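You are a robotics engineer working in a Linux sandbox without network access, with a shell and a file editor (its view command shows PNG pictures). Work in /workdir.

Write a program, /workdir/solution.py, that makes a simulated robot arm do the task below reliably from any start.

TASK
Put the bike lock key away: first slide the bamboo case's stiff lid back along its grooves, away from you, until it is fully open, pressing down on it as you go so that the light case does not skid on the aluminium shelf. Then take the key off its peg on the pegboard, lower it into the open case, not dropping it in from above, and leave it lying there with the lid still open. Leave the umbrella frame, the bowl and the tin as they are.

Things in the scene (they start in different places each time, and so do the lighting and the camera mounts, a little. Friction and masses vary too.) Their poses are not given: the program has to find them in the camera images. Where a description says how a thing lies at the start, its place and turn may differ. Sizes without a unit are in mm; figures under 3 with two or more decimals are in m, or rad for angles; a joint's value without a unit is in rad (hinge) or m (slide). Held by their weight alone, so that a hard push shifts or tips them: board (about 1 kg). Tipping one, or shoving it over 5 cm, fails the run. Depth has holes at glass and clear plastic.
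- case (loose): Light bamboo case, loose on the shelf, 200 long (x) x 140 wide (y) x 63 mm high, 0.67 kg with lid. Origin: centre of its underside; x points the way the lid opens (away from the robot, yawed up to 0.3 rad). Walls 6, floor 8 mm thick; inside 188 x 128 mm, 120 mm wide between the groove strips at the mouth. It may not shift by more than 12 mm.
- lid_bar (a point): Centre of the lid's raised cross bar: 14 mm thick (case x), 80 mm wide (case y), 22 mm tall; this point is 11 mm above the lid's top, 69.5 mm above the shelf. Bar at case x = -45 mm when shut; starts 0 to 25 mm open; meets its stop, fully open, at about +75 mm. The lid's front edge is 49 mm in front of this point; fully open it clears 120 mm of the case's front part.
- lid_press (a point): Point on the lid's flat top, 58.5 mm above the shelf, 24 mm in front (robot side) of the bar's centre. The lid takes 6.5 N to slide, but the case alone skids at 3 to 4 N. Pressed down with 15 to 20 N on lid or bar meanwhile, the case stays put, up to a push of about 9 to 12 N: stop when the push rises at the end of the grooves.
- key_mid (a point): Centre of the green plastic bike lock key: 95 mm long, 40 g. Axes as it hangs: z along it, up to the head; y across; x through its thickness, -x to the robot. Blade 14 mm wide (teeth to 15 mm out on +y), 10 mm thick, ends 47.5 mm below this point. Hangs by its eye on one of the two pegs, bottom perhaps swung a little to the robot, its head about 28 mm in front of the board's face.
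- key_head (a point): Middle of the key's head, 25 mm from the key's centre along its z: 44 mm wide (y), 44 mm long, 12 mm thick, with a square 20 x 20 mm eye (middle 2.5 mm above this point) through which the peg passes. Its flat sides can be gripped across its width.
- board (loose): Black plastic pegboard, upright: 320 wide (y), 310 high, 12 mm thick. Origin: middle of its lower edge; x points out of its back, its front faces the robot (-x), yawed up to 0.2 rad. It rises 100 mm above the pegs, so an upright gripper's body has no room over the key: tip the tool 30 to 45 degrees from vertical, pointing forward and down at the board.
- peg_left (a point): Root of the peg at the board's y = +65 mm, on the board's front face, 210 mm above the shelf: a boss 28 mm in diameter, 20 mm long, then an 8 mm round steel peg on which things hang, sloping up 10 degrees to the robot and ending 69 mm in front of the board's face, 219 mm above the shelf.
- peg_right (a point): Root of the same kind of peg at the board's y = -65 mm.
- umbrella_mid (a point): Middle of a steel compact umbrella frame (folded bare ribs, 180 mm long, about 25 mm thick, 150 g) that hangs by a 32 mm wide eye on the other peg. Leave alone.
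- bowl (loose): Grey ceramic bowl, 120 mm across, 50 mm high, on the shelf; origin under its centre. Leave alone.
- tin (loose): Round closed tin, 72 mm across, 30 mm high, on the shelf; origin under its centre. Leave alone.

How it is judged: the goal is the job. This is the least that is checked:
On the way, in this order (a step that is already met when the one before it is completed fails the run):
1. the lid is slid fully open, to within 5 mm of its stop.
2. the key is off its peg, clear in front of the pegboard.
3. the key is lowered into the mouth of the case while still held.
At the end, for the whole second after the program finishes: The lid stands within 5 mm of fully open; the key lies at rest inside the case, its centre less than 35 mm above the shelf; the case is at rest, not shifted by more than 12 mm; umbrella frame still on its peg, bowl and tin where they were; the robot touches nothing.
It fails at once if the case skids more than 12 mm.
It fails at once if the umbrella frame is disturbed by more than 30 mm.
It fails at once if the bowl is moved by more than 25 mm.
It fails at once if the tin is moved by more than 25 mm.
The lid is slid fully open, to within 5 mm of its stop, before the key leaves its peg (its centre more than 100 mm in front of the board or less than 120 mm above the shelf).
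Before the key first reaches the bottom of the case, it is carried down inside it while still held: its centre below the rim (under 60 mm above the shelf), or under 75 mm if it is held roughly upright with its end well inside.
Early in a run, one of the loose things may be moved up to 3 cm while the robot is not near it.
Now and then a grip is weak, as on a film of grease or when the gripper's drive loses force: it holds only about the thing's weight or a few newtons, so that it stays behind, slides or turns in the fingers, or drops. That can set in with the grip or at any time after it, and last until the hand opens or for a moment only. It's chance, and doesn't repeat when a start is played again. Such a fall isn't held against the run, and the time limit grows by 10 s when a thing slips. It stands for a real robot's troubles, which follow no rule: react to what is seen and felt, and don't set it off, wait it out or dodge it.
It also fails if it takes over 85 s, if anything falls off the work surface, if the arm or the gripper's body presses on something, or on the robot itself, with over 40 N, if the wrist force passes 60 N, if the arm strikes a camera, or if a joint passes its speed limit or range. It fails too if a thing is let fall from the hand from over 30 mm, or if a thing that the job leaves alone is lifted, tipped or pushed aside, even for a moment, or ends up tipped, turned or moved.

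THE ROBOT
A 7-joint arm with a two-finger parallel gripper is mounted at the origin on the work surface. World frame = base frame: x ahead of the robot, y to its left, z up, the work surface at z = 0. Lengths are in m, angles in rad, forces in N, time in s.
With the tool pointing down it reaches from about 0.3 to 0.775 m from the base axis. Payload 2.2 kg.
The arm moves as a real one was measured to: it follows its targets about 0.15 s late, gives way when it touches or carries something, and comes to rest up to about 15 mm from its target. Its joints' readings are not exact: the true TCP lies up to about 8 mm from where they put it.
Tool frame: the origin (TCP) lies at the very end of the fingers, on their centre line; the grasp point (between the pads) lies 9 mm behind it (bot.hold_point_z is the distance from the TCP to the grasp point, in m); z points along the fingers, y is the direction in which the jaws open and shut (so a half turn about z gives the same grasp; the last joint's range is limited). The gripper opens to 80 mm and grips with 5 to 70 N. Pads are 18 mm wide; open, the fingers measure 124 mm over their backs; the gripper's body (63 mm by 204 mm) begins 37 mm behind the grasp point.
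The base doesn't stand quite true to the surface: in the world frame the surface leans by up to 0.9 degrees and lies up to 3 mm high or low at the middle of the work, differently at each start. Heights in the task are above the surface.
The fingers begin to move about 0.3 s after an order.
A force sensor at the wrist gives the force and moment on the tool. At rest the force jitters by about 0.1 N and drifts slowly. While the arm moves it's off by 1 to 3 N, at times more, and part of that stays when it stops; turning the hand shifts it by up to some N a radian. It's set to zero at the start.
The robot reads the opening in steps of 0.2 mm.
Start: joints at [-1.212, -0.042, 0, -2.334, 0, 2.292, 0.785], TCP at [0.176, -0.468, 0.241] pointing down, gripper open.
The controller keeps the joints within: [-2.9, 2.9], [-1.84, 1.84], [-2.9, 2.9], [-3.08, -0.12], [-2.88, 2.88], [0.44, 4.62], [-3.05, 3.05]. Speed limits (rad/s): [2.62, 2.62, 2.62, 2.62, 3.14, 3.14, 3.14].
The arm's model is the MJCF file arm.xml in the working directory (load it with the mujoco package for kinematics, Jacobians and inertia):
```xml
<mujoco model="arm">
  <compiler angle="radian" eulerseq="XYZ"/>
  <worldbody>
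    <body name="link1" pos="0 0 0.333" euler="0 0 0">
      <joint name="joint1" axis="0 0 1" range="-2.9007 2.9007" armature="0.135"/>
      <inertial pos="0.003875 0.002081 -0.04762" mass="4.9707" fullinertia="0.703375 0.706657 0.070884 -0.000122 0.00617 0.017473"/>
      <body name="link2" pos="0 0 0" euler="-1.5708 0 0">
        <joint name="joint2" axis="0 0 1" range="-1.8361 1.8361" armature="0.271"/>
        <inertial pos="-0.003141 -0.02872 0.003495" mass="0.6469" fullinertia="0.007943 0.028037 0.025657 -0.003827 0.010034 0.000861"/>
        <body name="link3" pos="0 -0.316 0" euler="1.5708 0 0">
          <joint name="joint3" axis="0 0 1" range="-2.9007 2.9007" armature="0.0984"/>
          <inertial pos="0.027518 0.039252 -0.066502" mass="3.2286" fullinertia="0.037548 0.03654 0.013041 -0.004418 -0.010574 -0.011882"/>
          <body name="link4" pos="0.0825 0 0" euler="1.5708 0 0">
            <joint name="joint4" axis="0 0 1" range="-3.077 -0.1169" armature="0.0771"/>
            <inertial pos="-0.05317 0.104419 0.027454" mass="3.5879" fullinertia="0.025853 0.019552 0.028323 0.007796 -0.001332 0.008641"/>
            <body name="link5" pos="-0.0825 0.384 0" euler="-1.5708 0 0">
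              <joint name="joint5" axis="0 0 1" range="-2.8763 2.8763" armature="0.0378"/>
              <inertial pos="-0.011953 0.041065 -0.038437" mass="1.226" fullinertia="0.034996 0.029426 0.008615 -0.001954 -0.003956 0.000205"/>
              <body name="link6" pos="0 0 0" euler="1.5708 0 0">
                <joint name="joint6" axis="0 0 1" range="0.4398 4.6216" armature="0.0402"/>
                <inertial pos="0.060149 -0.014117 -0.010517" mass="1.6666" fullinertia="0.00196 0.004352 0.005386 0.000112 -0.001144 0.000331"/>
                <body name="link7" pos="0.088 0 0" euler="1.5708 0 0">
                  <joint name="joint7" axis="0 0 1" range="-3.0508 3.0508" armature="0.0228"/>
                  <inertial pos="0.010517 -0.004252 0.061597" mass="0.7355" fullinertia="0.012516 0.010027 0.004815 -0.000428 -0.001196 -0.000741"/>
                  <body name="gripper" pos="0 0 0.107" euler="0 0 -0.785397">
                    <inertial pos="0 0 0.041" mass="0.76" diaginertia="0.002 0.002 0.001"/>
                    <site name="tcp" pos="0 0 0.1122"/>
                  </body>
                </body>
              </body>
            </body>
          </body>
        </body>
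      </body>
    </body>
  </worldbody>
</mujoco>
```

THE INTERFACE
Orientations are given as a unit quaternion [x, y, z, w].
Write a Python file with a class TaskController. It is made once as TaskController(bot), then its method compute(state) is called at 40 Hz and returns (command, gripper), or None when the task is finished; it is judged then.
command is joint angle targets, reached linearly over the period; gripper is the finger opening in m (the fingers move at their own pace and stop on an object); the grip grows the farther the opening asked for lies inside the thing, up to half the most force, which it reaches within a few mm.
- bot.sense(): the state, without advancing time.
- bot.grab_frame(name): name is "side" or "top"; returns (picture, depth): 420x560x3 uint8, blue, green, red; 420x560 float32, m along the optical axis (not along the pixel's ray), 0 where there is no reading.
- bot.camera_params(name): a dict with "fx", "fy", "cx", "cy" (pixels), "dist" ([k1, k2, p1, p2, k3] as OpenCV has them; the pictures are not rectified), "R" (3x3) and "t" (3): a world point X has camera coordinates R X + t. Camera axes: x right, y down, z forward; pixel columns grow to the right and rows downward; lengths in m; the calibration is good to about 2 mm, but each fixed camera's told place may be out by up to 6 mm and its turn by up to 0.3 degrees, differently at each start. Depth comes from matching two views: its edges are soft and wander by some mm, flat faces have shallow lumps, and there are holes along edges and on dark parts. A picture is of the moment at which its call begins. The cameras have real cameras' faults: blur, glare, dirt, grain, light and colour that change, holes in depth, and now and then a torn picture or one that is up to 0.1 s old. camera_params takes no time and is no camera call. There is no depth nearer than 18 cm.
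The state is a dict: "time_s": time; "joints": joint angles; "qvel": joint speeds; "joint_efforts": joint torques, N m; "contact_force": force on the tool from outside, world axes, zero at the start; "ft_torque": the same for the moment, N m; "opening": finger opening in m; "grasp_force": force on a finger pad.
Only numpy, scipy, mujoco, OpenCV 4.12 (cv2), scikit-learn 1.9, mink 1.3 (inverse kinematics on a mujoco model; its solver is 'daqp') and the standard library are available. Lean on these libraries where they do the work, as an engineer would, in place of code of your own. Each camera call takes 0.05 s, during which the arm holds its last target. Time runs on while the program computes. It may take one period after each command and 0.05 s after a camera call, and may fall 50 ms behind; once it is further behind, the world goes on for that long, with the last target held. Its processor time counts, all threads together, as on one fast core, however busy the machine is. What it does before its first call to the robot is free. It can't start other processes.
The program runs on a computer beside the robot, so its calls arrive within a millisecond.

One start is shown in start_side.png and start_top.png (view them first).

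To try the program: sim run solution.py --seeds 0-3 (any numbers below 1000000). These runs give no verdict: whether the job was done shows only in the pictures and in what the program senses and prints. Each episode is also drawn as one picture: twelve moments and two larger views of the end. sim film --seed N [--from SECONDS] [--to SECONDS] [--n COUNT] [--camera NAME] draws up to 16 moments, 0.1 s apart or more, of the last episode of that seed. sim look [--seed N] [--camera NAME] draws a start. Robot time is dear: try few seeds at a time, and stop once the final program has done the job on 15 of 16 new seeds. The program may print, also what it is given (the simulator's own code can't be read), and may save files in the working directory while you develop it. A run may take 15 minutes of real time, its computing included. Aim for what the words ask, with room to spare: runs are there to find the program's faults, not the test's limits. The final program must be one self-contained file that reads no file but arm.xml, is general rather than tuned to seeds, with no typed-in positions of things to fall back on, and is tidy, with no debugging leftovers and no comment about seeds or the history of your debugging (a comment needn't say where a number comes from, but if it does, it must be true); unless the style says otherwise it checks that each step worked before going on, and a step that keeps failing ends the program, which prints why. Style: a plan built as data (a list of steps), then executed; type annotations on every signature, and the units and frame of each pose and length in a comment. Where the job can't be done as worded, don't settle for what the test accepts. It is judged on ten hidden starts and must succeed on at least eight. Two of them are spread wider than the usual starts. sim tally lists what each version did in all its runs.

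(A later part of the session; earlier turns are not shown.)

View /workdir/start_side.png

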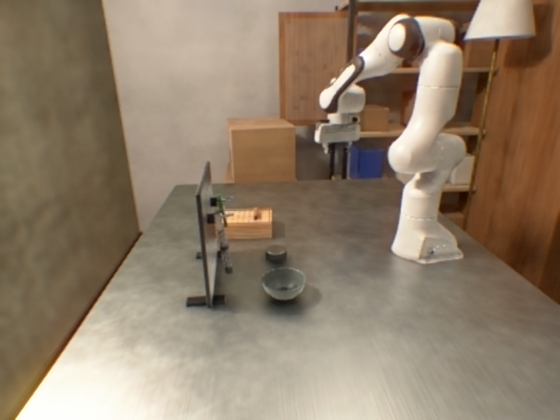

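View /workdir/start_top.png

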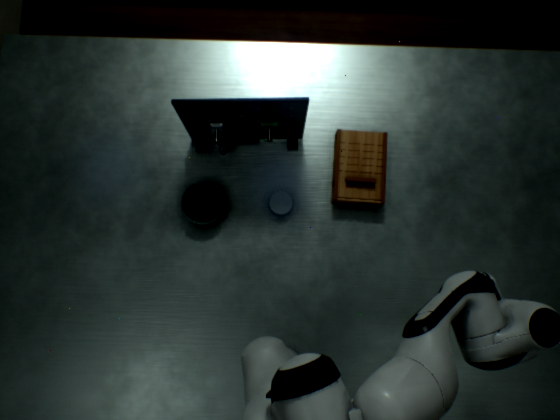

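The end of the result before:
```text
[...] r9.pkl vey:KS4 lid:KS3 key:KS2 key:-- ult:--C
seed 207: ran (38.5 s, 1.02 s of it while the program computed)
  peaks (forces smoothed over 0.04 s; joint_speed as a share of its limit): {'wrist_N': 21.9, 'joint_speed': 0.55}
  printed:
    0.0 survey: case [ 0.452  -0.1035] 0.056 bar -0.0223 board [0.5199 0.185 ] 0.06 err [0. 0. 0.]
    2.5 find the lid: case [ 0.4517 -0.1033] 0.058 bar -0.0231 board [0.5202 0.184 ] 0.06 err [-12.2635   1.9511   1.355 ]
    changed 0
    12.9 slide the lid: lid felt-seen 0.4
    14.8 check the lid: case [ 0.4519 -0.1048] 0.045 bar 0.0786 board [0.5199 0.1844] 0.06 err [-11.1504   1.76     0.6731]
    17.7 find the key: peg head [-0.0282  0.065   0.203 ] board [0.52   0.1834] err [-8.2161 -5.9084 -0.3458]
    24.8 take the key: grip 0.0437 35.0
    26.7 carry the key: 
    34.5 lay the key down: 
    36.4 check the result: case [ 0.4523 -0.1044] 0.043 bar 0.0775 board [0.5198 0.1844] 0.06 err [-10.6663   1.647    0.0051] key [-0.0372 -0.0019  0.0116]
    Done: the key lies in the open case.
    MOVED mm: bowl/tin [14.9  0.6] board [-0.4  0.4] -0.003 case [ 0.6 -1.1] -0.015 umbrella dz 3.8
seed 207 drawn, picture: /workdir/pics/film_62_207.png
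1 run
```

```bash
cd /workdir && cat dev/dbg_tail.py; cat dev/ends.py
```

View /workdir/pics/film_62_207.png

```text


import pickle as _p, os as _os, time as _t
np.set_printoptions(precision=4,suppress=True,linewidth=170)
_Base=TaskController
class _Bot:
    def __init__(s,b,o): s.b=b;s.o=o
    def camera_params(s,n): return s.b.camera_params(n)
    def grab_frame(s,n):
        f=s.b.grab_frame(n);t=s.o.arm.state['time_s']
        d=s.o.shots.setdefault((t,n),{'st':s.o.arm.state,n:[],n+'_p':s.b.camera_params(n),'fk':(s.o.arm.pose.p,s.o.arm.pose.R),'step':s.o.cur});d[n].append(f);return f
class TaskController(_Base):
    def __init__(s,bot):
        s.shots={};s.log=[];s.cur='';s.rawbot=bot;super().__init__(_Bot(bot,s));s.fn='/workdir/data/run_%d.pkl'%(_t.time_ns()%10**13);s.ev={}
        def wrap(st):
            def f():
                s.cur=st.name;s.ev[st.name]=s.arm.state['time_s']
                yield from st.action()
                m=''
                if st.name=='find the lid': s.v0,s.b0,s.c0=s.view,s.board,s.case
                if st.name in('survey','find the lid','check the lid','check the result'): m=f"case {s.case.p[:2]} {s.case.yaw:.3f} bar {s.bar:.4f} board {s.board.p[:2]} {s.board.yaw:.2f} err {s.errors.get('case',(0,np.zeros(3)))[1]*1e3}"
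                if st.name=='slide the lid': m=f"lid felt-seen {1e3*(s.case_in_base.p[2]-s.in_base(s.case).p[2]):.1f}"
                if st.name=='find the key': m=f"{s.key_place} head {s.board.to_local(s.key.to_parent(KEY_HEAD_Z*UP))} board {s.board.p[:2]} err {s.errors['board'][1]*1e3}"
                if st.name=='take the key': m=f"grip {s.grip_width:.4f} {s.arm.state['grasp_force']:.1f}"
                if st.name=='check the result': m+=f" key {s.case.to_local(s.key.p)}"
                print(f"{s.arm.state['time_s']:.1f} {st.name}: {m}")
            return Step(st.name,f,st.retry_from,st.attempts,st.skip_if)
        s.plan=[wrap(x) for x in s.plan]
    def compute(s,st):
        try: r=super().compute(st)
        except Exception:
            import traceback;print(traceback.format_exc());r=None
        if r is not None:
            s.log.append((st,r[0],r[1],s.arm.pose.p,s.arm.pose_at(s.arm.past[0]).p,s.cur))
            r=_inject(s,st,r)
        if r is None:
            try:
                A,Z=s.v0,s.view;o=[]
                def rounds(v):
                    m=inside(v.points,(.25,-.6,.018),(.9,.6,.056))&(s.board.to_local(v.points)[...,0]<-.06)
                    m=cv2.morphologyEx(m.astype(np.uint8),cv2.MORPH_OPEN,np.ones((3,3)))
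                    c=[cv2.minEnclosingCircle(v.points[b][:,:2].astype(np.float32)) for b in blobs(m,300)]
                    return [np.array(p) for p,r in c if .028<r<.068]
                for p in rounds(A): o.append(min([np.linalg.norm(p-q) for q in rounds(Z)]+[9])*1e3)
                hb=np.nanmedian(np.abs(A.points-Z.points)[inside(s.board.to_local(A.points),(-.07,s.umbrella_y-.02,.04),(-.025,s.umbrella_y+.02,.22))][:,2])
                print('MOVED mm: bowl/tin',np.round(o,1),'board',((s.board.p-s.b0.p)*1e3).round(1)[:2],round(s.board.yaw-s.b0.yaw,3),'case',((s.case.p-s.c0.p)*1e3).round(1)[:2],round(s.case.yaw-s.c0.yaw,3),'umbrella dz',round(hb*1e3,1))
            except Exception as e: print('nomove',e)
        if r is None or 83<st['time_s']<83.03:
            [_p.dump(kv,open(s.fn+'.%02d'%i,'wb')) for i,kv in enumerate(s.shots.items())];_p.dump((s.log,{},dict(case=(s.case_in_base.p,s.case_in_base.R),board=(s.in_base(s.board).p,s.in_base(s.board).R))),open(s.fn,'wb'));print(s.fn)
        return r
def _inject(s,st,r): return r
_cp=changed_pixels
def changed_pixels(*a):
    n=_cp(*a);print('changed',n);return n
import sys,glob,os,cv2,numpy as np
T=[]
for sd in range(int(sys.argv[1]),int(sys.argv[2])+1):
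    a=cv2.imread(max(glob.glob(f'pics/film_*_{sd}.png'),key=os.path.getmtime));g=lambda x:np.uint8((x/255)**.75*255)
    top=cv2.resize(g(a[675:][90:300,110:460]),(450,270),interpolation=cv2.INTER_CUBIC)
    f,l=[cv2.cvtColor(x,cv2.COLOR_BGR2GRAY).astype(float)[80:180,85:215] for x in(a[:225,:300],a[450:675,900:])];f*=120/f.mean();l*=120/l.mean()
    d=cv2.resize(np.uint8(np.clip(np.dstack([f,l,l]),0,255)),(450,270),interpolation=cv2.INTER_CUBIC);cv2.putText(top,str(sd),(5,20),0,.7,(0,255,255),2)
    T.append(np.vstack([top,d]))
cv2.imwrite('dev/a.png',np.vstack([np.hstack(T[i:i+4]) for i in range(0,len(T),4)]))
```

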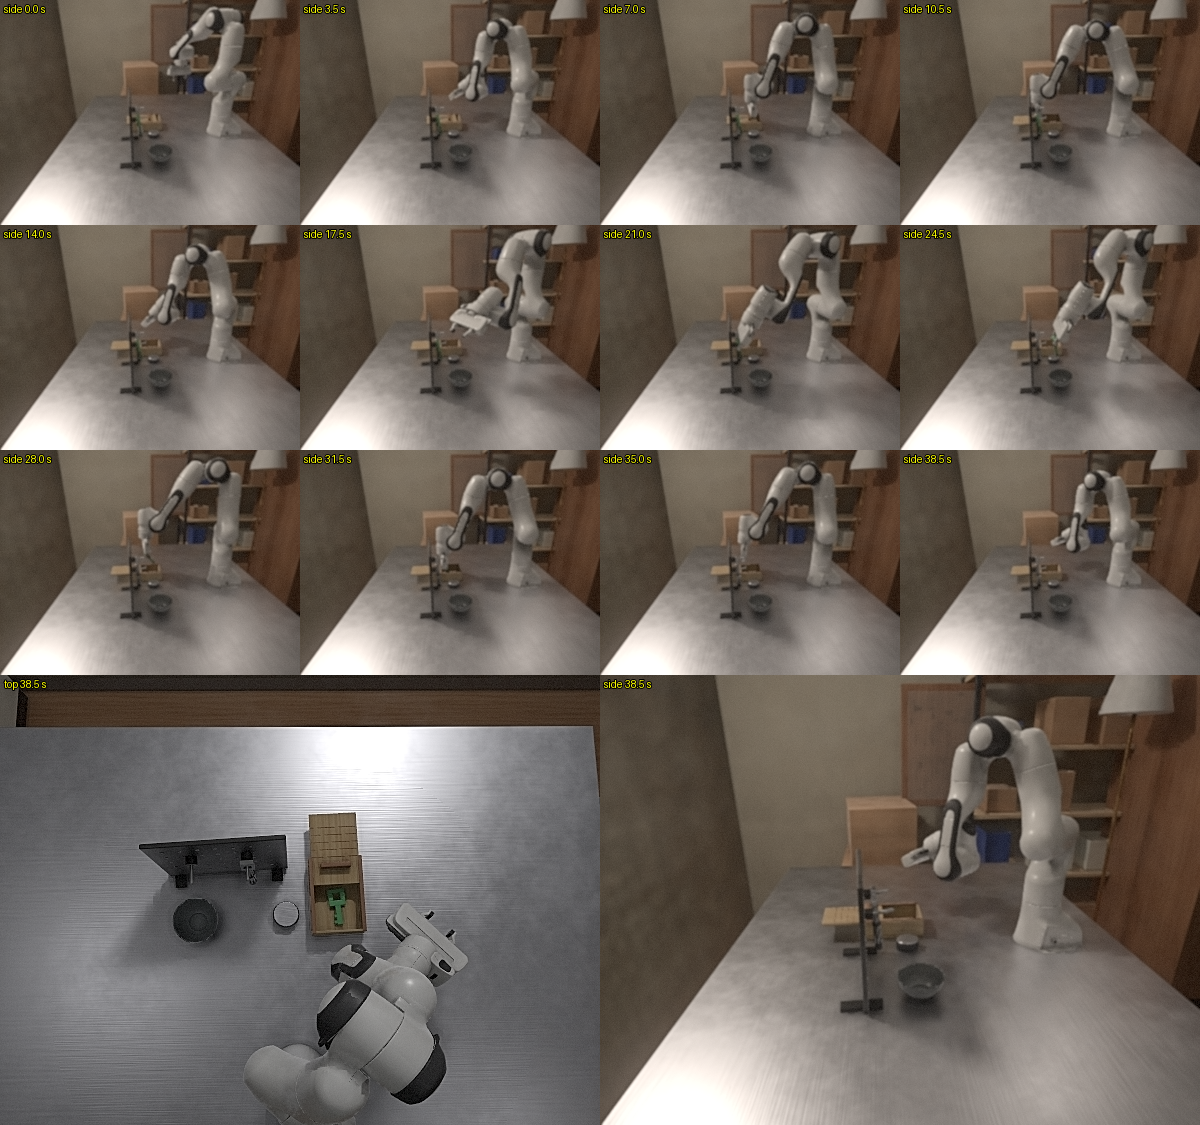

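```bash
cd /workdir && python - <<'E'
import pickle,numpy as np,cv2
log,shots,fr=pickle.load(open('data/r207.pkl','rb'))
S=[d for (t,n),d in shots.items() if n=='top']
im=[np.uint8((np.mean([f[0] for f in d['top']],0)/255)**.5*255)[130:280,120:370] for d in (S[0],S[1],S[-1])]
g=[cv2.cvtColor(i,6).astype(float) for i in im];g=[x*120/x.mean() for x in g]
o=np.uint8(np.clip(np.dstack([g[0],g[2],g[2]]),0,255))
cv2.imwrite('dev/a.png',cv2.resize(np.vstack([np.hstack(im[:2]),np.hstack([im[2],o])]),None,fx=2.5,fy=2.5))
E
```

View /workdir/dev/a.png

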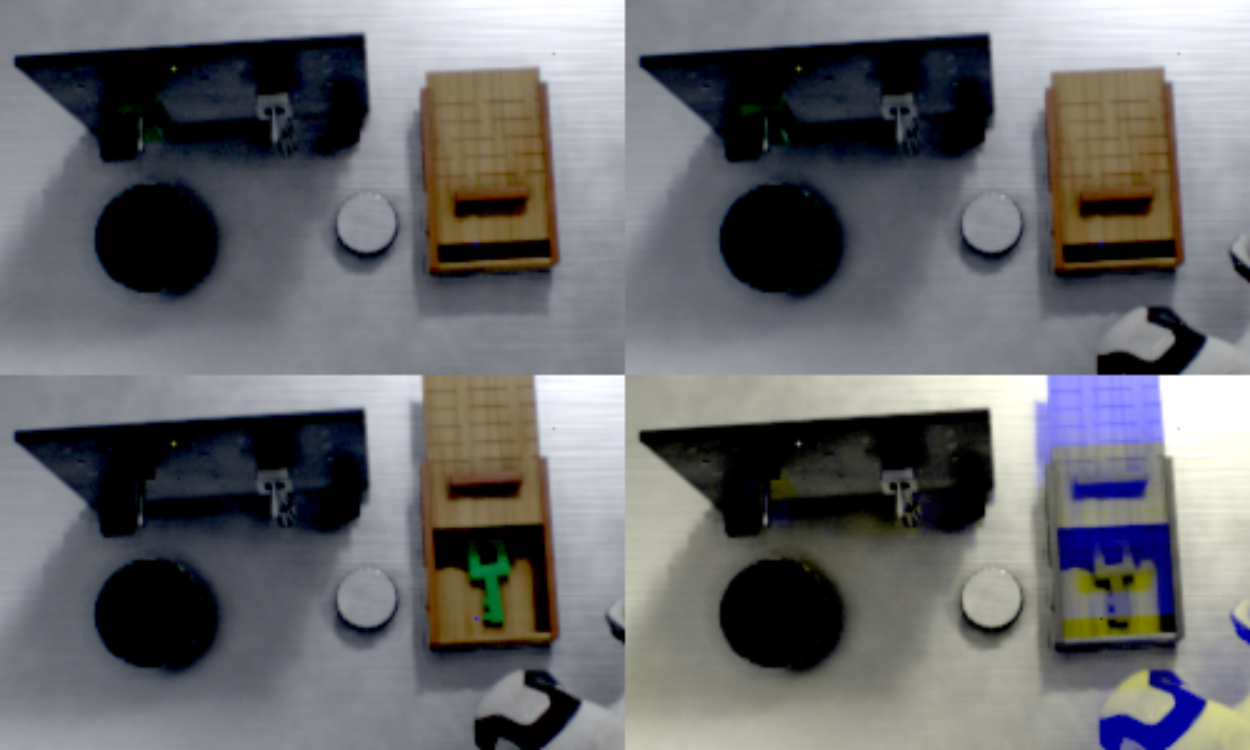

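```bash
cd /workdir && md5sum solution.py && sim run solution.py --seeds 300-303 && python dev/ends.py 300 303
```

View /workdir/dev/a.png

```text
7042b81ea731a9b4ca8a986349ab2cb5  solution.py
seed 300: ran (45.15 s, 0.42 s of it while the program computed)
  peaks (forces smoothed over 0.04 s; joint_speed as a share of its limit): {'wrist_N': 21.7, 'joint_speed': 0.55}
  printed:
    32.8 s: 'lay the key down' failed: the key met the case too high up
    Done: the key lies in the open case.
seed 301: ran (39.92 s, 0.59 s of it while the program computed)
  peaks (forces smoothed over 0.04 s; joint_speed as a share of its limit): {'wrist_N': 21.79, 'joint_speed': 0.55}
  printed:
    Done: the key lies in the open case.
seed 302: ran (48.67 s, 0.59 s of it while the program computed)
  peaks (forces smoothed over 0.04 s; joint_speed as a share of its limit): {'wrist_N': 21.79, 'joint_speed': 0.55}
  printed:
    25.5 s: 'take the key' failed: the grip on the key did not hold (3 N at an opening of 44 mm)
    Done: the key lies in the open case.
seed 303: ran (38.18 s, 0.51 s of it while the program computed)
  peaks (forces smoothed over 0.04 s; joint_speed as a share of its limit): {'wrist_N': 21.87, 'joint_speed': 0.56}
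  printed:
    Done: the key lies in the open case.
seed 300 drawn, picture: /workdir/pics/film_66_300.png
seed 301 drawn, picture: /workdir/pics/film_66_301.png
seed 302 drawn, picture: /workdir/pics/film_66_302.png
seed 303 drawn, picture: /workdir/pics/film_66_303.png
4 run
```

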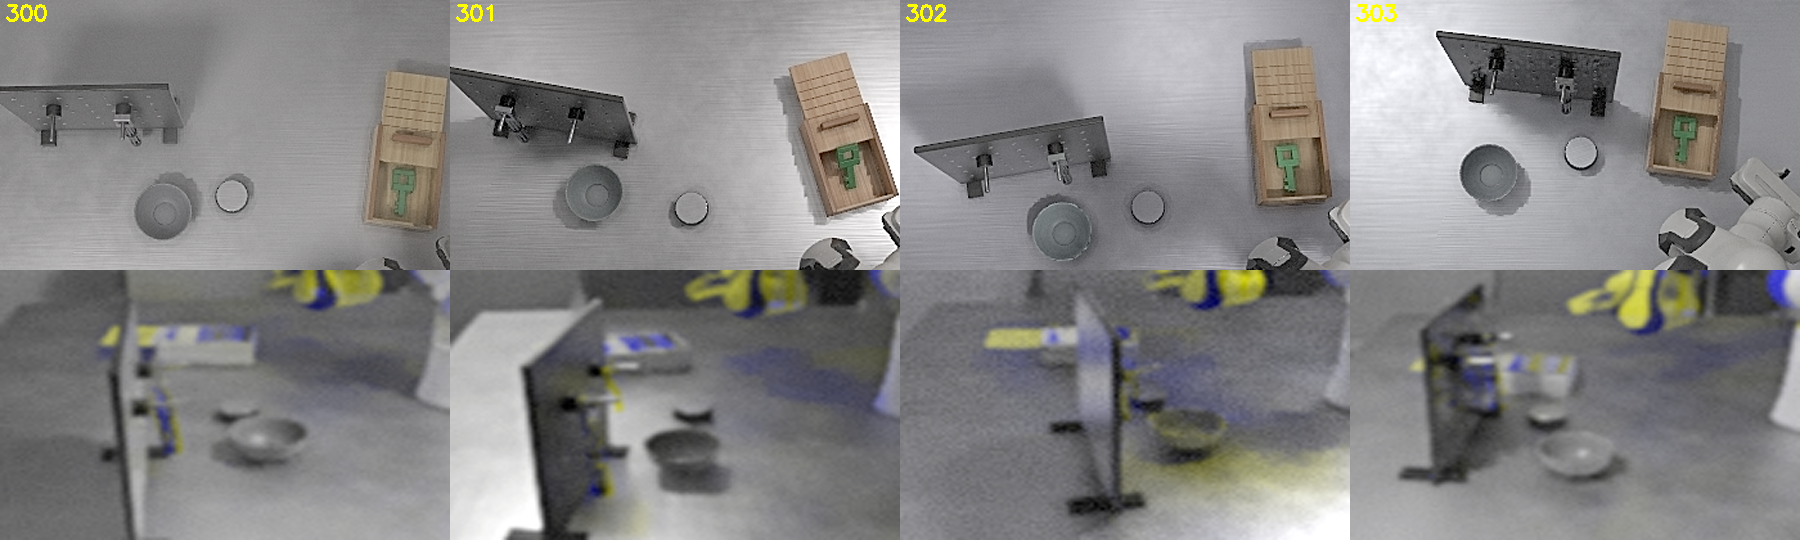

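```bash
cd /workdir && sim film --seed 300 --from 24 --to 41 --n 16 --camera side
```

```text
picture: /workdir/pics/part_4_300.png
```

View /workdir/pics/part_4_300.png

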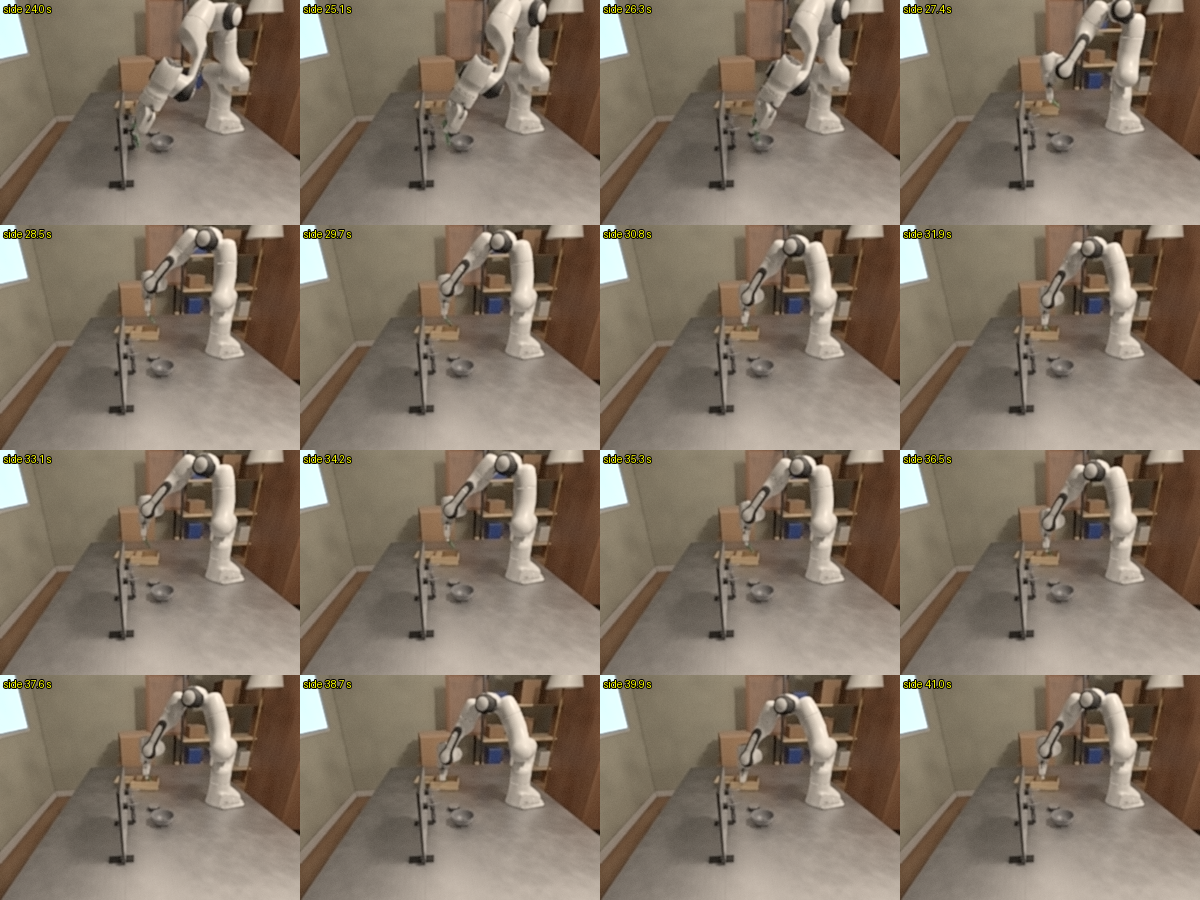

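```bash
cd /workdir && sim run solution.py --seeds 304-307 | grep -v drawn && python dev/ends.py 304 307
```

View /workdir/dev/a.png

```text
seed 304: ran (39.39 s, 0.59 s of it while the program computed)
  peaks (forces smoothed over 0.04 s; joint_speed as a share of its limit): {'wrist_N': 21.7, 'joint_speed': 0.55}
  printed:
    Done: the key lies in the open case.
seed 305: ran (39.69 s, 0.59 s of it while the program computed)
  peaks (forces smoothed over 0.04 s; joint_speed as a share of its limit): {'wrist_N': 22.07, 'joint_speed': 0.56}
  printed:
    Done: the key lies in the open case.
seed 306: ran (40.73 s, 0.51 s of it while the program computed)
  peaks (forces smoothed over 0.04 s; joint_speed as a share of its limit): {'wrist_N': 21.48, 'joint_speed': 0.56}
  printed:
    Done: the key lies in the open case.
seed 307: ran (40.18 s, 0.46 s of it while the program computed)
  peaks (forces smoothed over 0.04 s; joint_speed as a share of its limit): {'wrist_N': 21.53, 'joint_speed': 0.56}
  printed:
    Done: the key lies in the open case.
4 run
```

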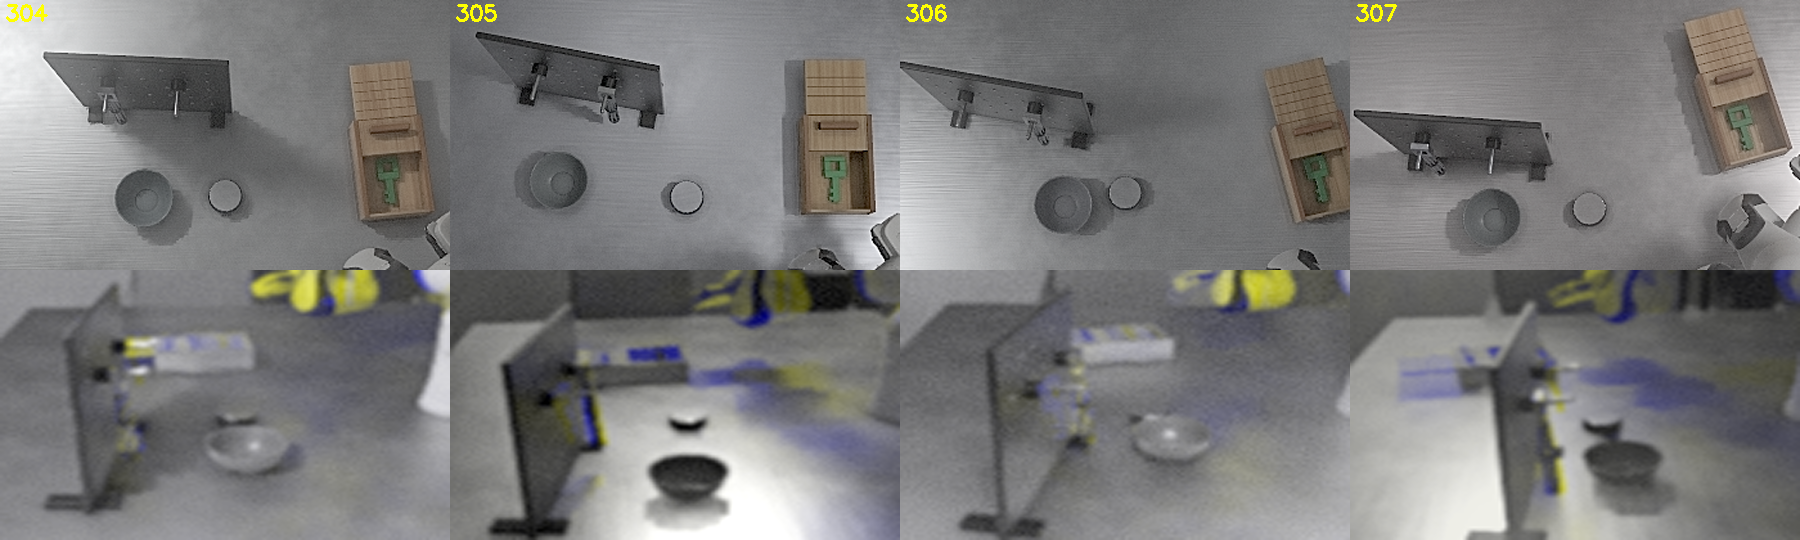

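```bash
cd /workdir && sim run solution.py --seeds 308-311 | grep -v drawn && python dev/ends.py 308 311
```

View /workdir/dev/a.png

```text
seed 308: ran (40.88 s, 0.62 s of it while the program computed)
  peaks (forces smoothed over 0.04 s; joint_speed as a share of its limit): {'wrist_N': 21.76, 'joint_speed': 0.55}
  printed:
    Done: the key lies in the open case.
seed 309: ran (39.6 s, 0.55 s of it while the program computed)
  peaks (forces smoothed over 0.04 s; joint_speed as a share of its limit): {'wrist_N': 22.3, 'joint_speed': 0.55}
  printed:
    Done: the key lies in the open case.
seed 310: ran (38.11 s, 0.51 s of it while the program computed)
  peaks (forces smoothed over 0.04 s; joint_speed as a share of its limit): {'wrist_N': 21.85, 'joint_speed': 0.55}
  printed:
    Done: the key lies in the open case.
seed 311: ran (38.81 s, 0.48 s of it while the program computed)
  peaks (forces smoothed over 0.04 s; joint_speed as a share of its limit): {'wrist_N': 22.24, 'joint_speed': 0.55}
  printed:
    Done: the key lies in the open case.
4 run
```

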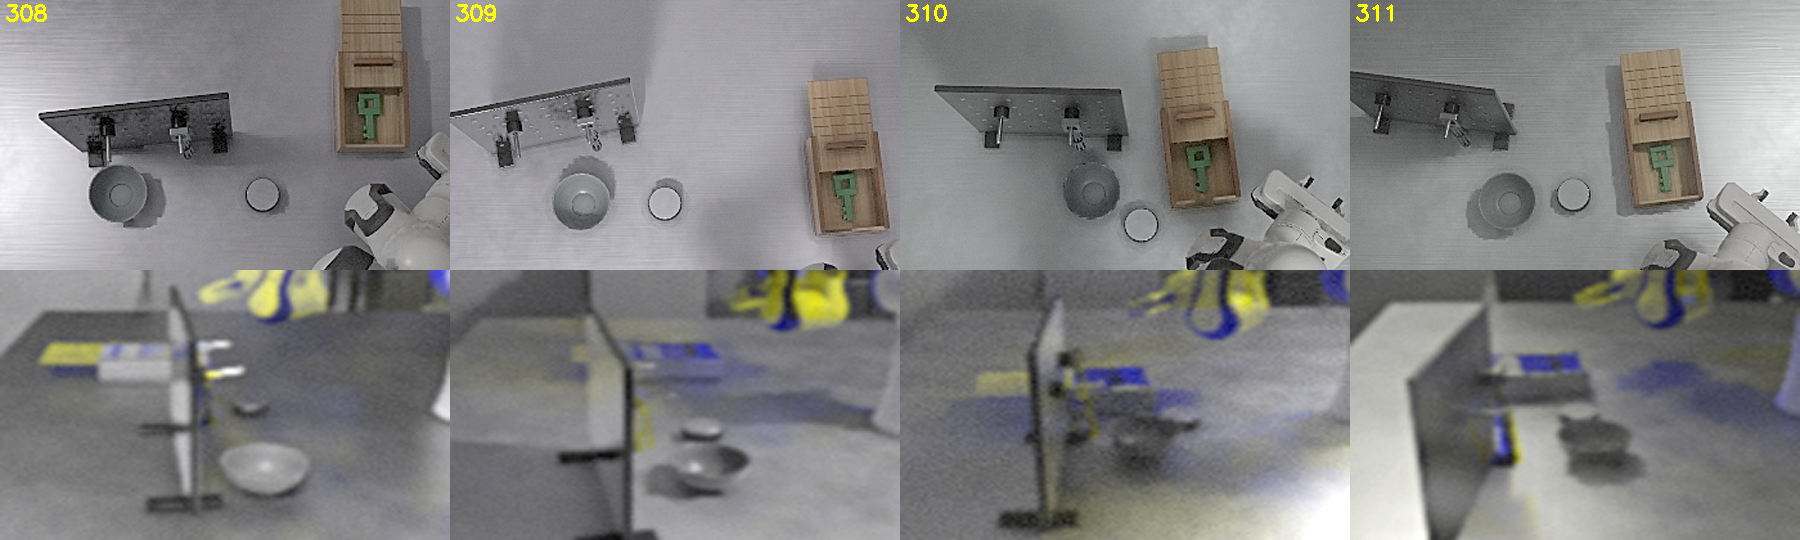

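```bash
cd /workdir && sim run solution.py --seeds 312-315 | grep -v drawn && python dev/ends.py 312 315
```

View /workdir/dev/a.png

```text
seed 312: ran (48.83 s, 0.81 s of it while the program computed)
  peaks (forces smoothed over 0.04 s; joint_speed as a share of its limit): {'wrist_N': 22.12, 'joint_speed': 0.55}
  printed:
    24.5 s: 'take the key' failed: the grip on the key did not hold (3 N at an opening of 44 mm)
    44.2 s: 'check the result' failed: the key is not in the case
    47.0 s: 'check the result' failed: the key is not in the case
    Giving up: 'check the result' failed 2 times.
seed 313: ran (41.47 s, 0.62 s of it while the program computed)
  peaks (forces smoothed over 0.04 s; joint_speed as a share of its limit): {'wrist_N': 22.02, 'joint_speed': 0.55}
  printed:
    Done: the key lies in the open case.
seed 314: ran (38.92 s, 0.52 s of it while the program computed)
  peaks (forces smoothed over 0.04 s; joint_speed as a share of its limit): {'wrist_N': 21.98, 'joint_speed': 0.55}
  printed:
    Done: the key lies in the open case.
seed 315: ran (38.72 s, 0.89 s of it while the program computed)
  peaks (forces smoothed over 0.04 s; joint_speed as a share of its limit): {'wrist_N': 21.81, 'joint_speed': 0.55}
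  printed:
    Done: the key lies in the open case.
4 run
```

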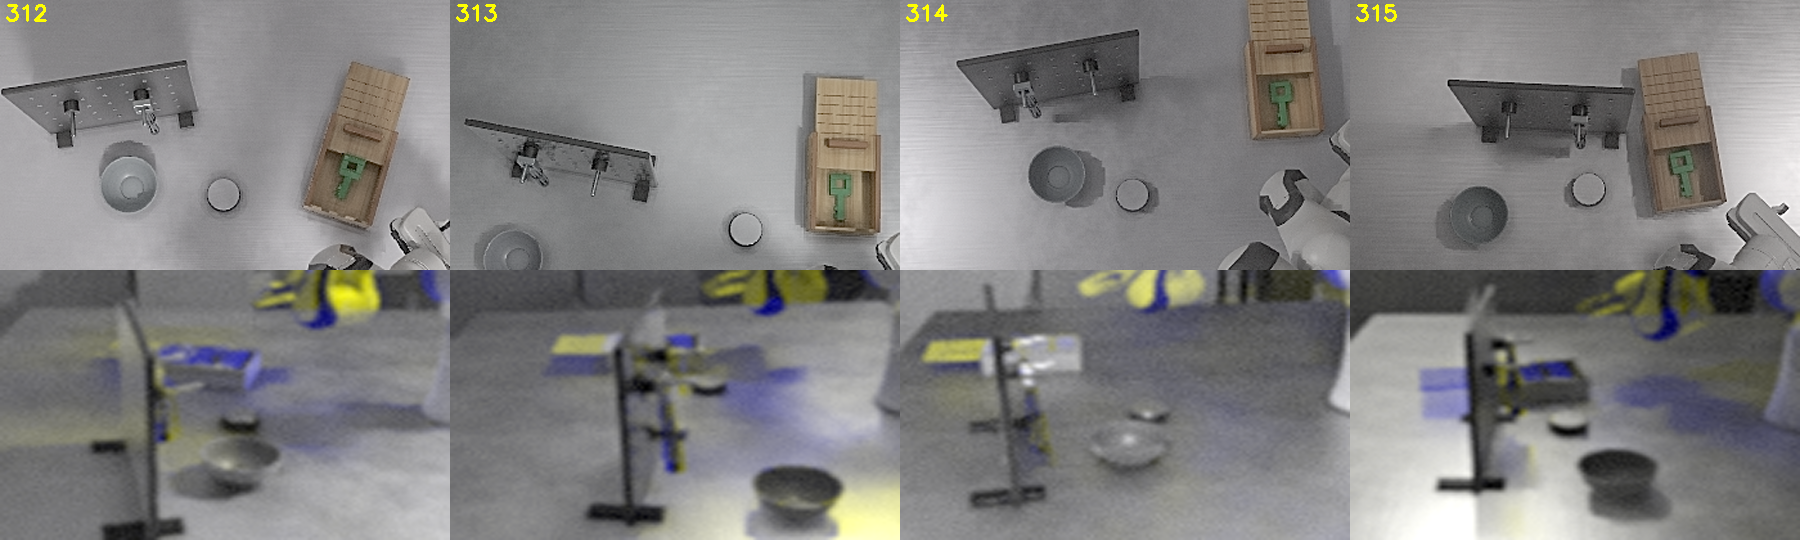

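```bash
cd /workdir && sim film --seed 312 --from 37 --to 48.8 --n 12 --camera top; ls -t pics | head -3
```

```bash
cd /workdir && python - <<'E'
import cv2,glob,os
a=cv2.imread(max(glob.glob('pics/film_*_312.png'),key=os.path.getmtime))
cv2.imwrite('dev/a.png',cv2.resize(a[675:][120:300,300:460],None,fx=5,fy=5,interpolation=cv2.INTER_CUBIC))
E
```

View /workdir/dev/a.png

```text
picture: /workdir/pics/part_5_312.png
part_5_312.png
film_78_315.png
film_78_314.png
```

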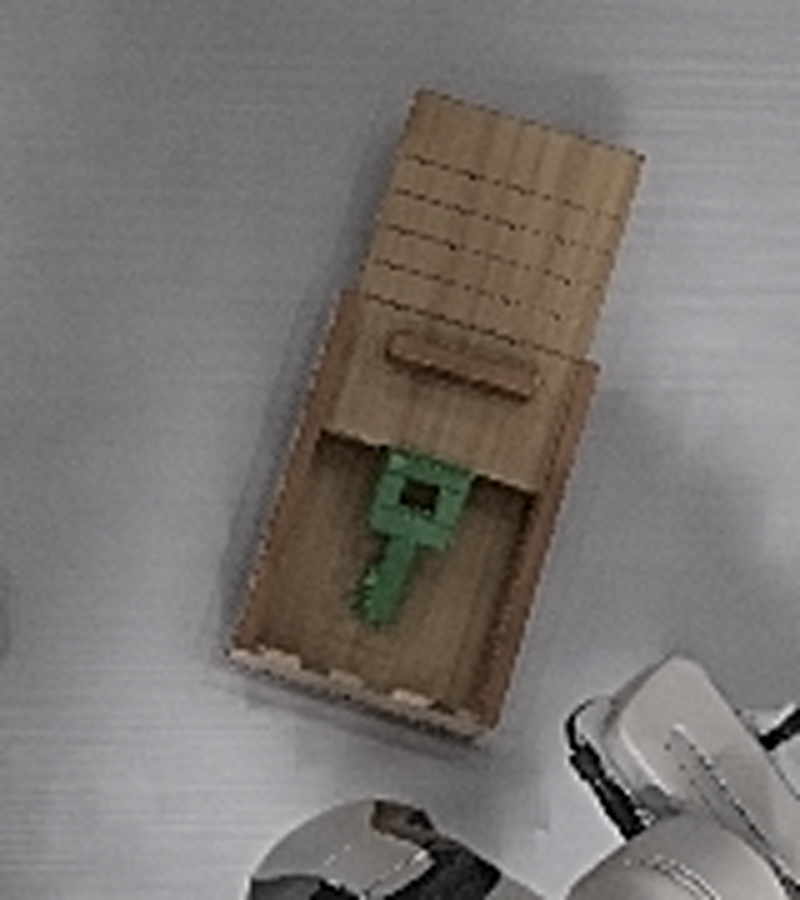

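View /workdir/pics/part_5_312.png

```bash
cd /workdir && sim film --seed 312 --from 33 --to 43.5 --n 16 --camera side
```

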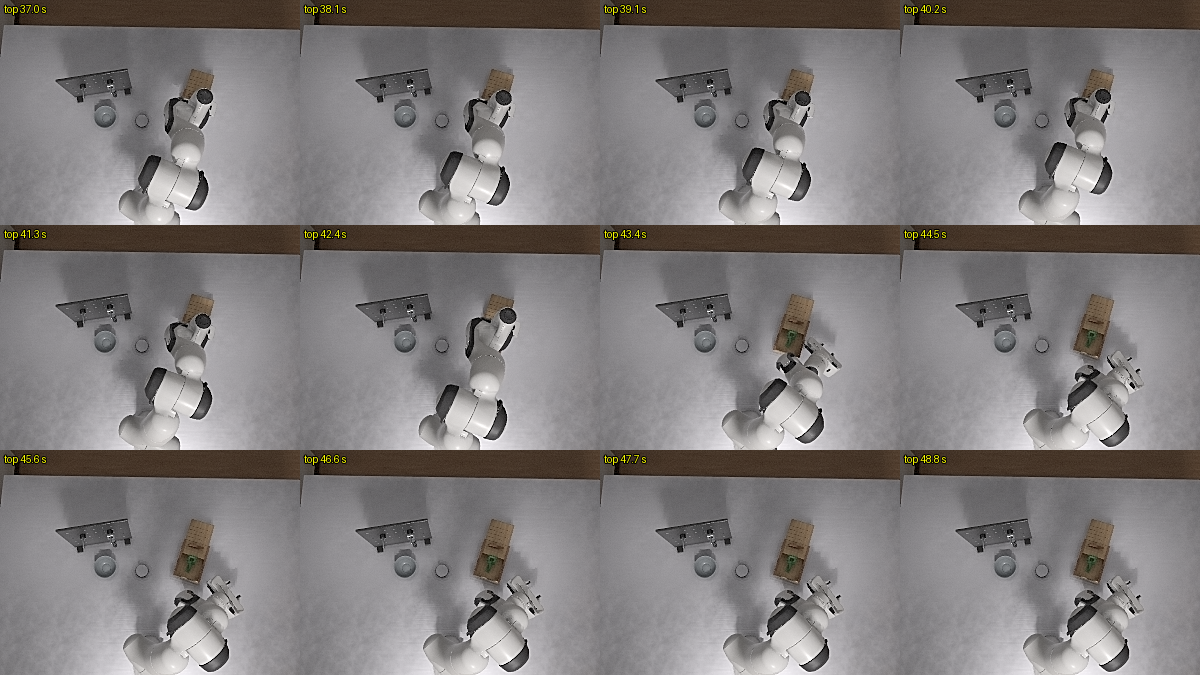

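```text
picture: /workdir/pics/part_6_312.png
```

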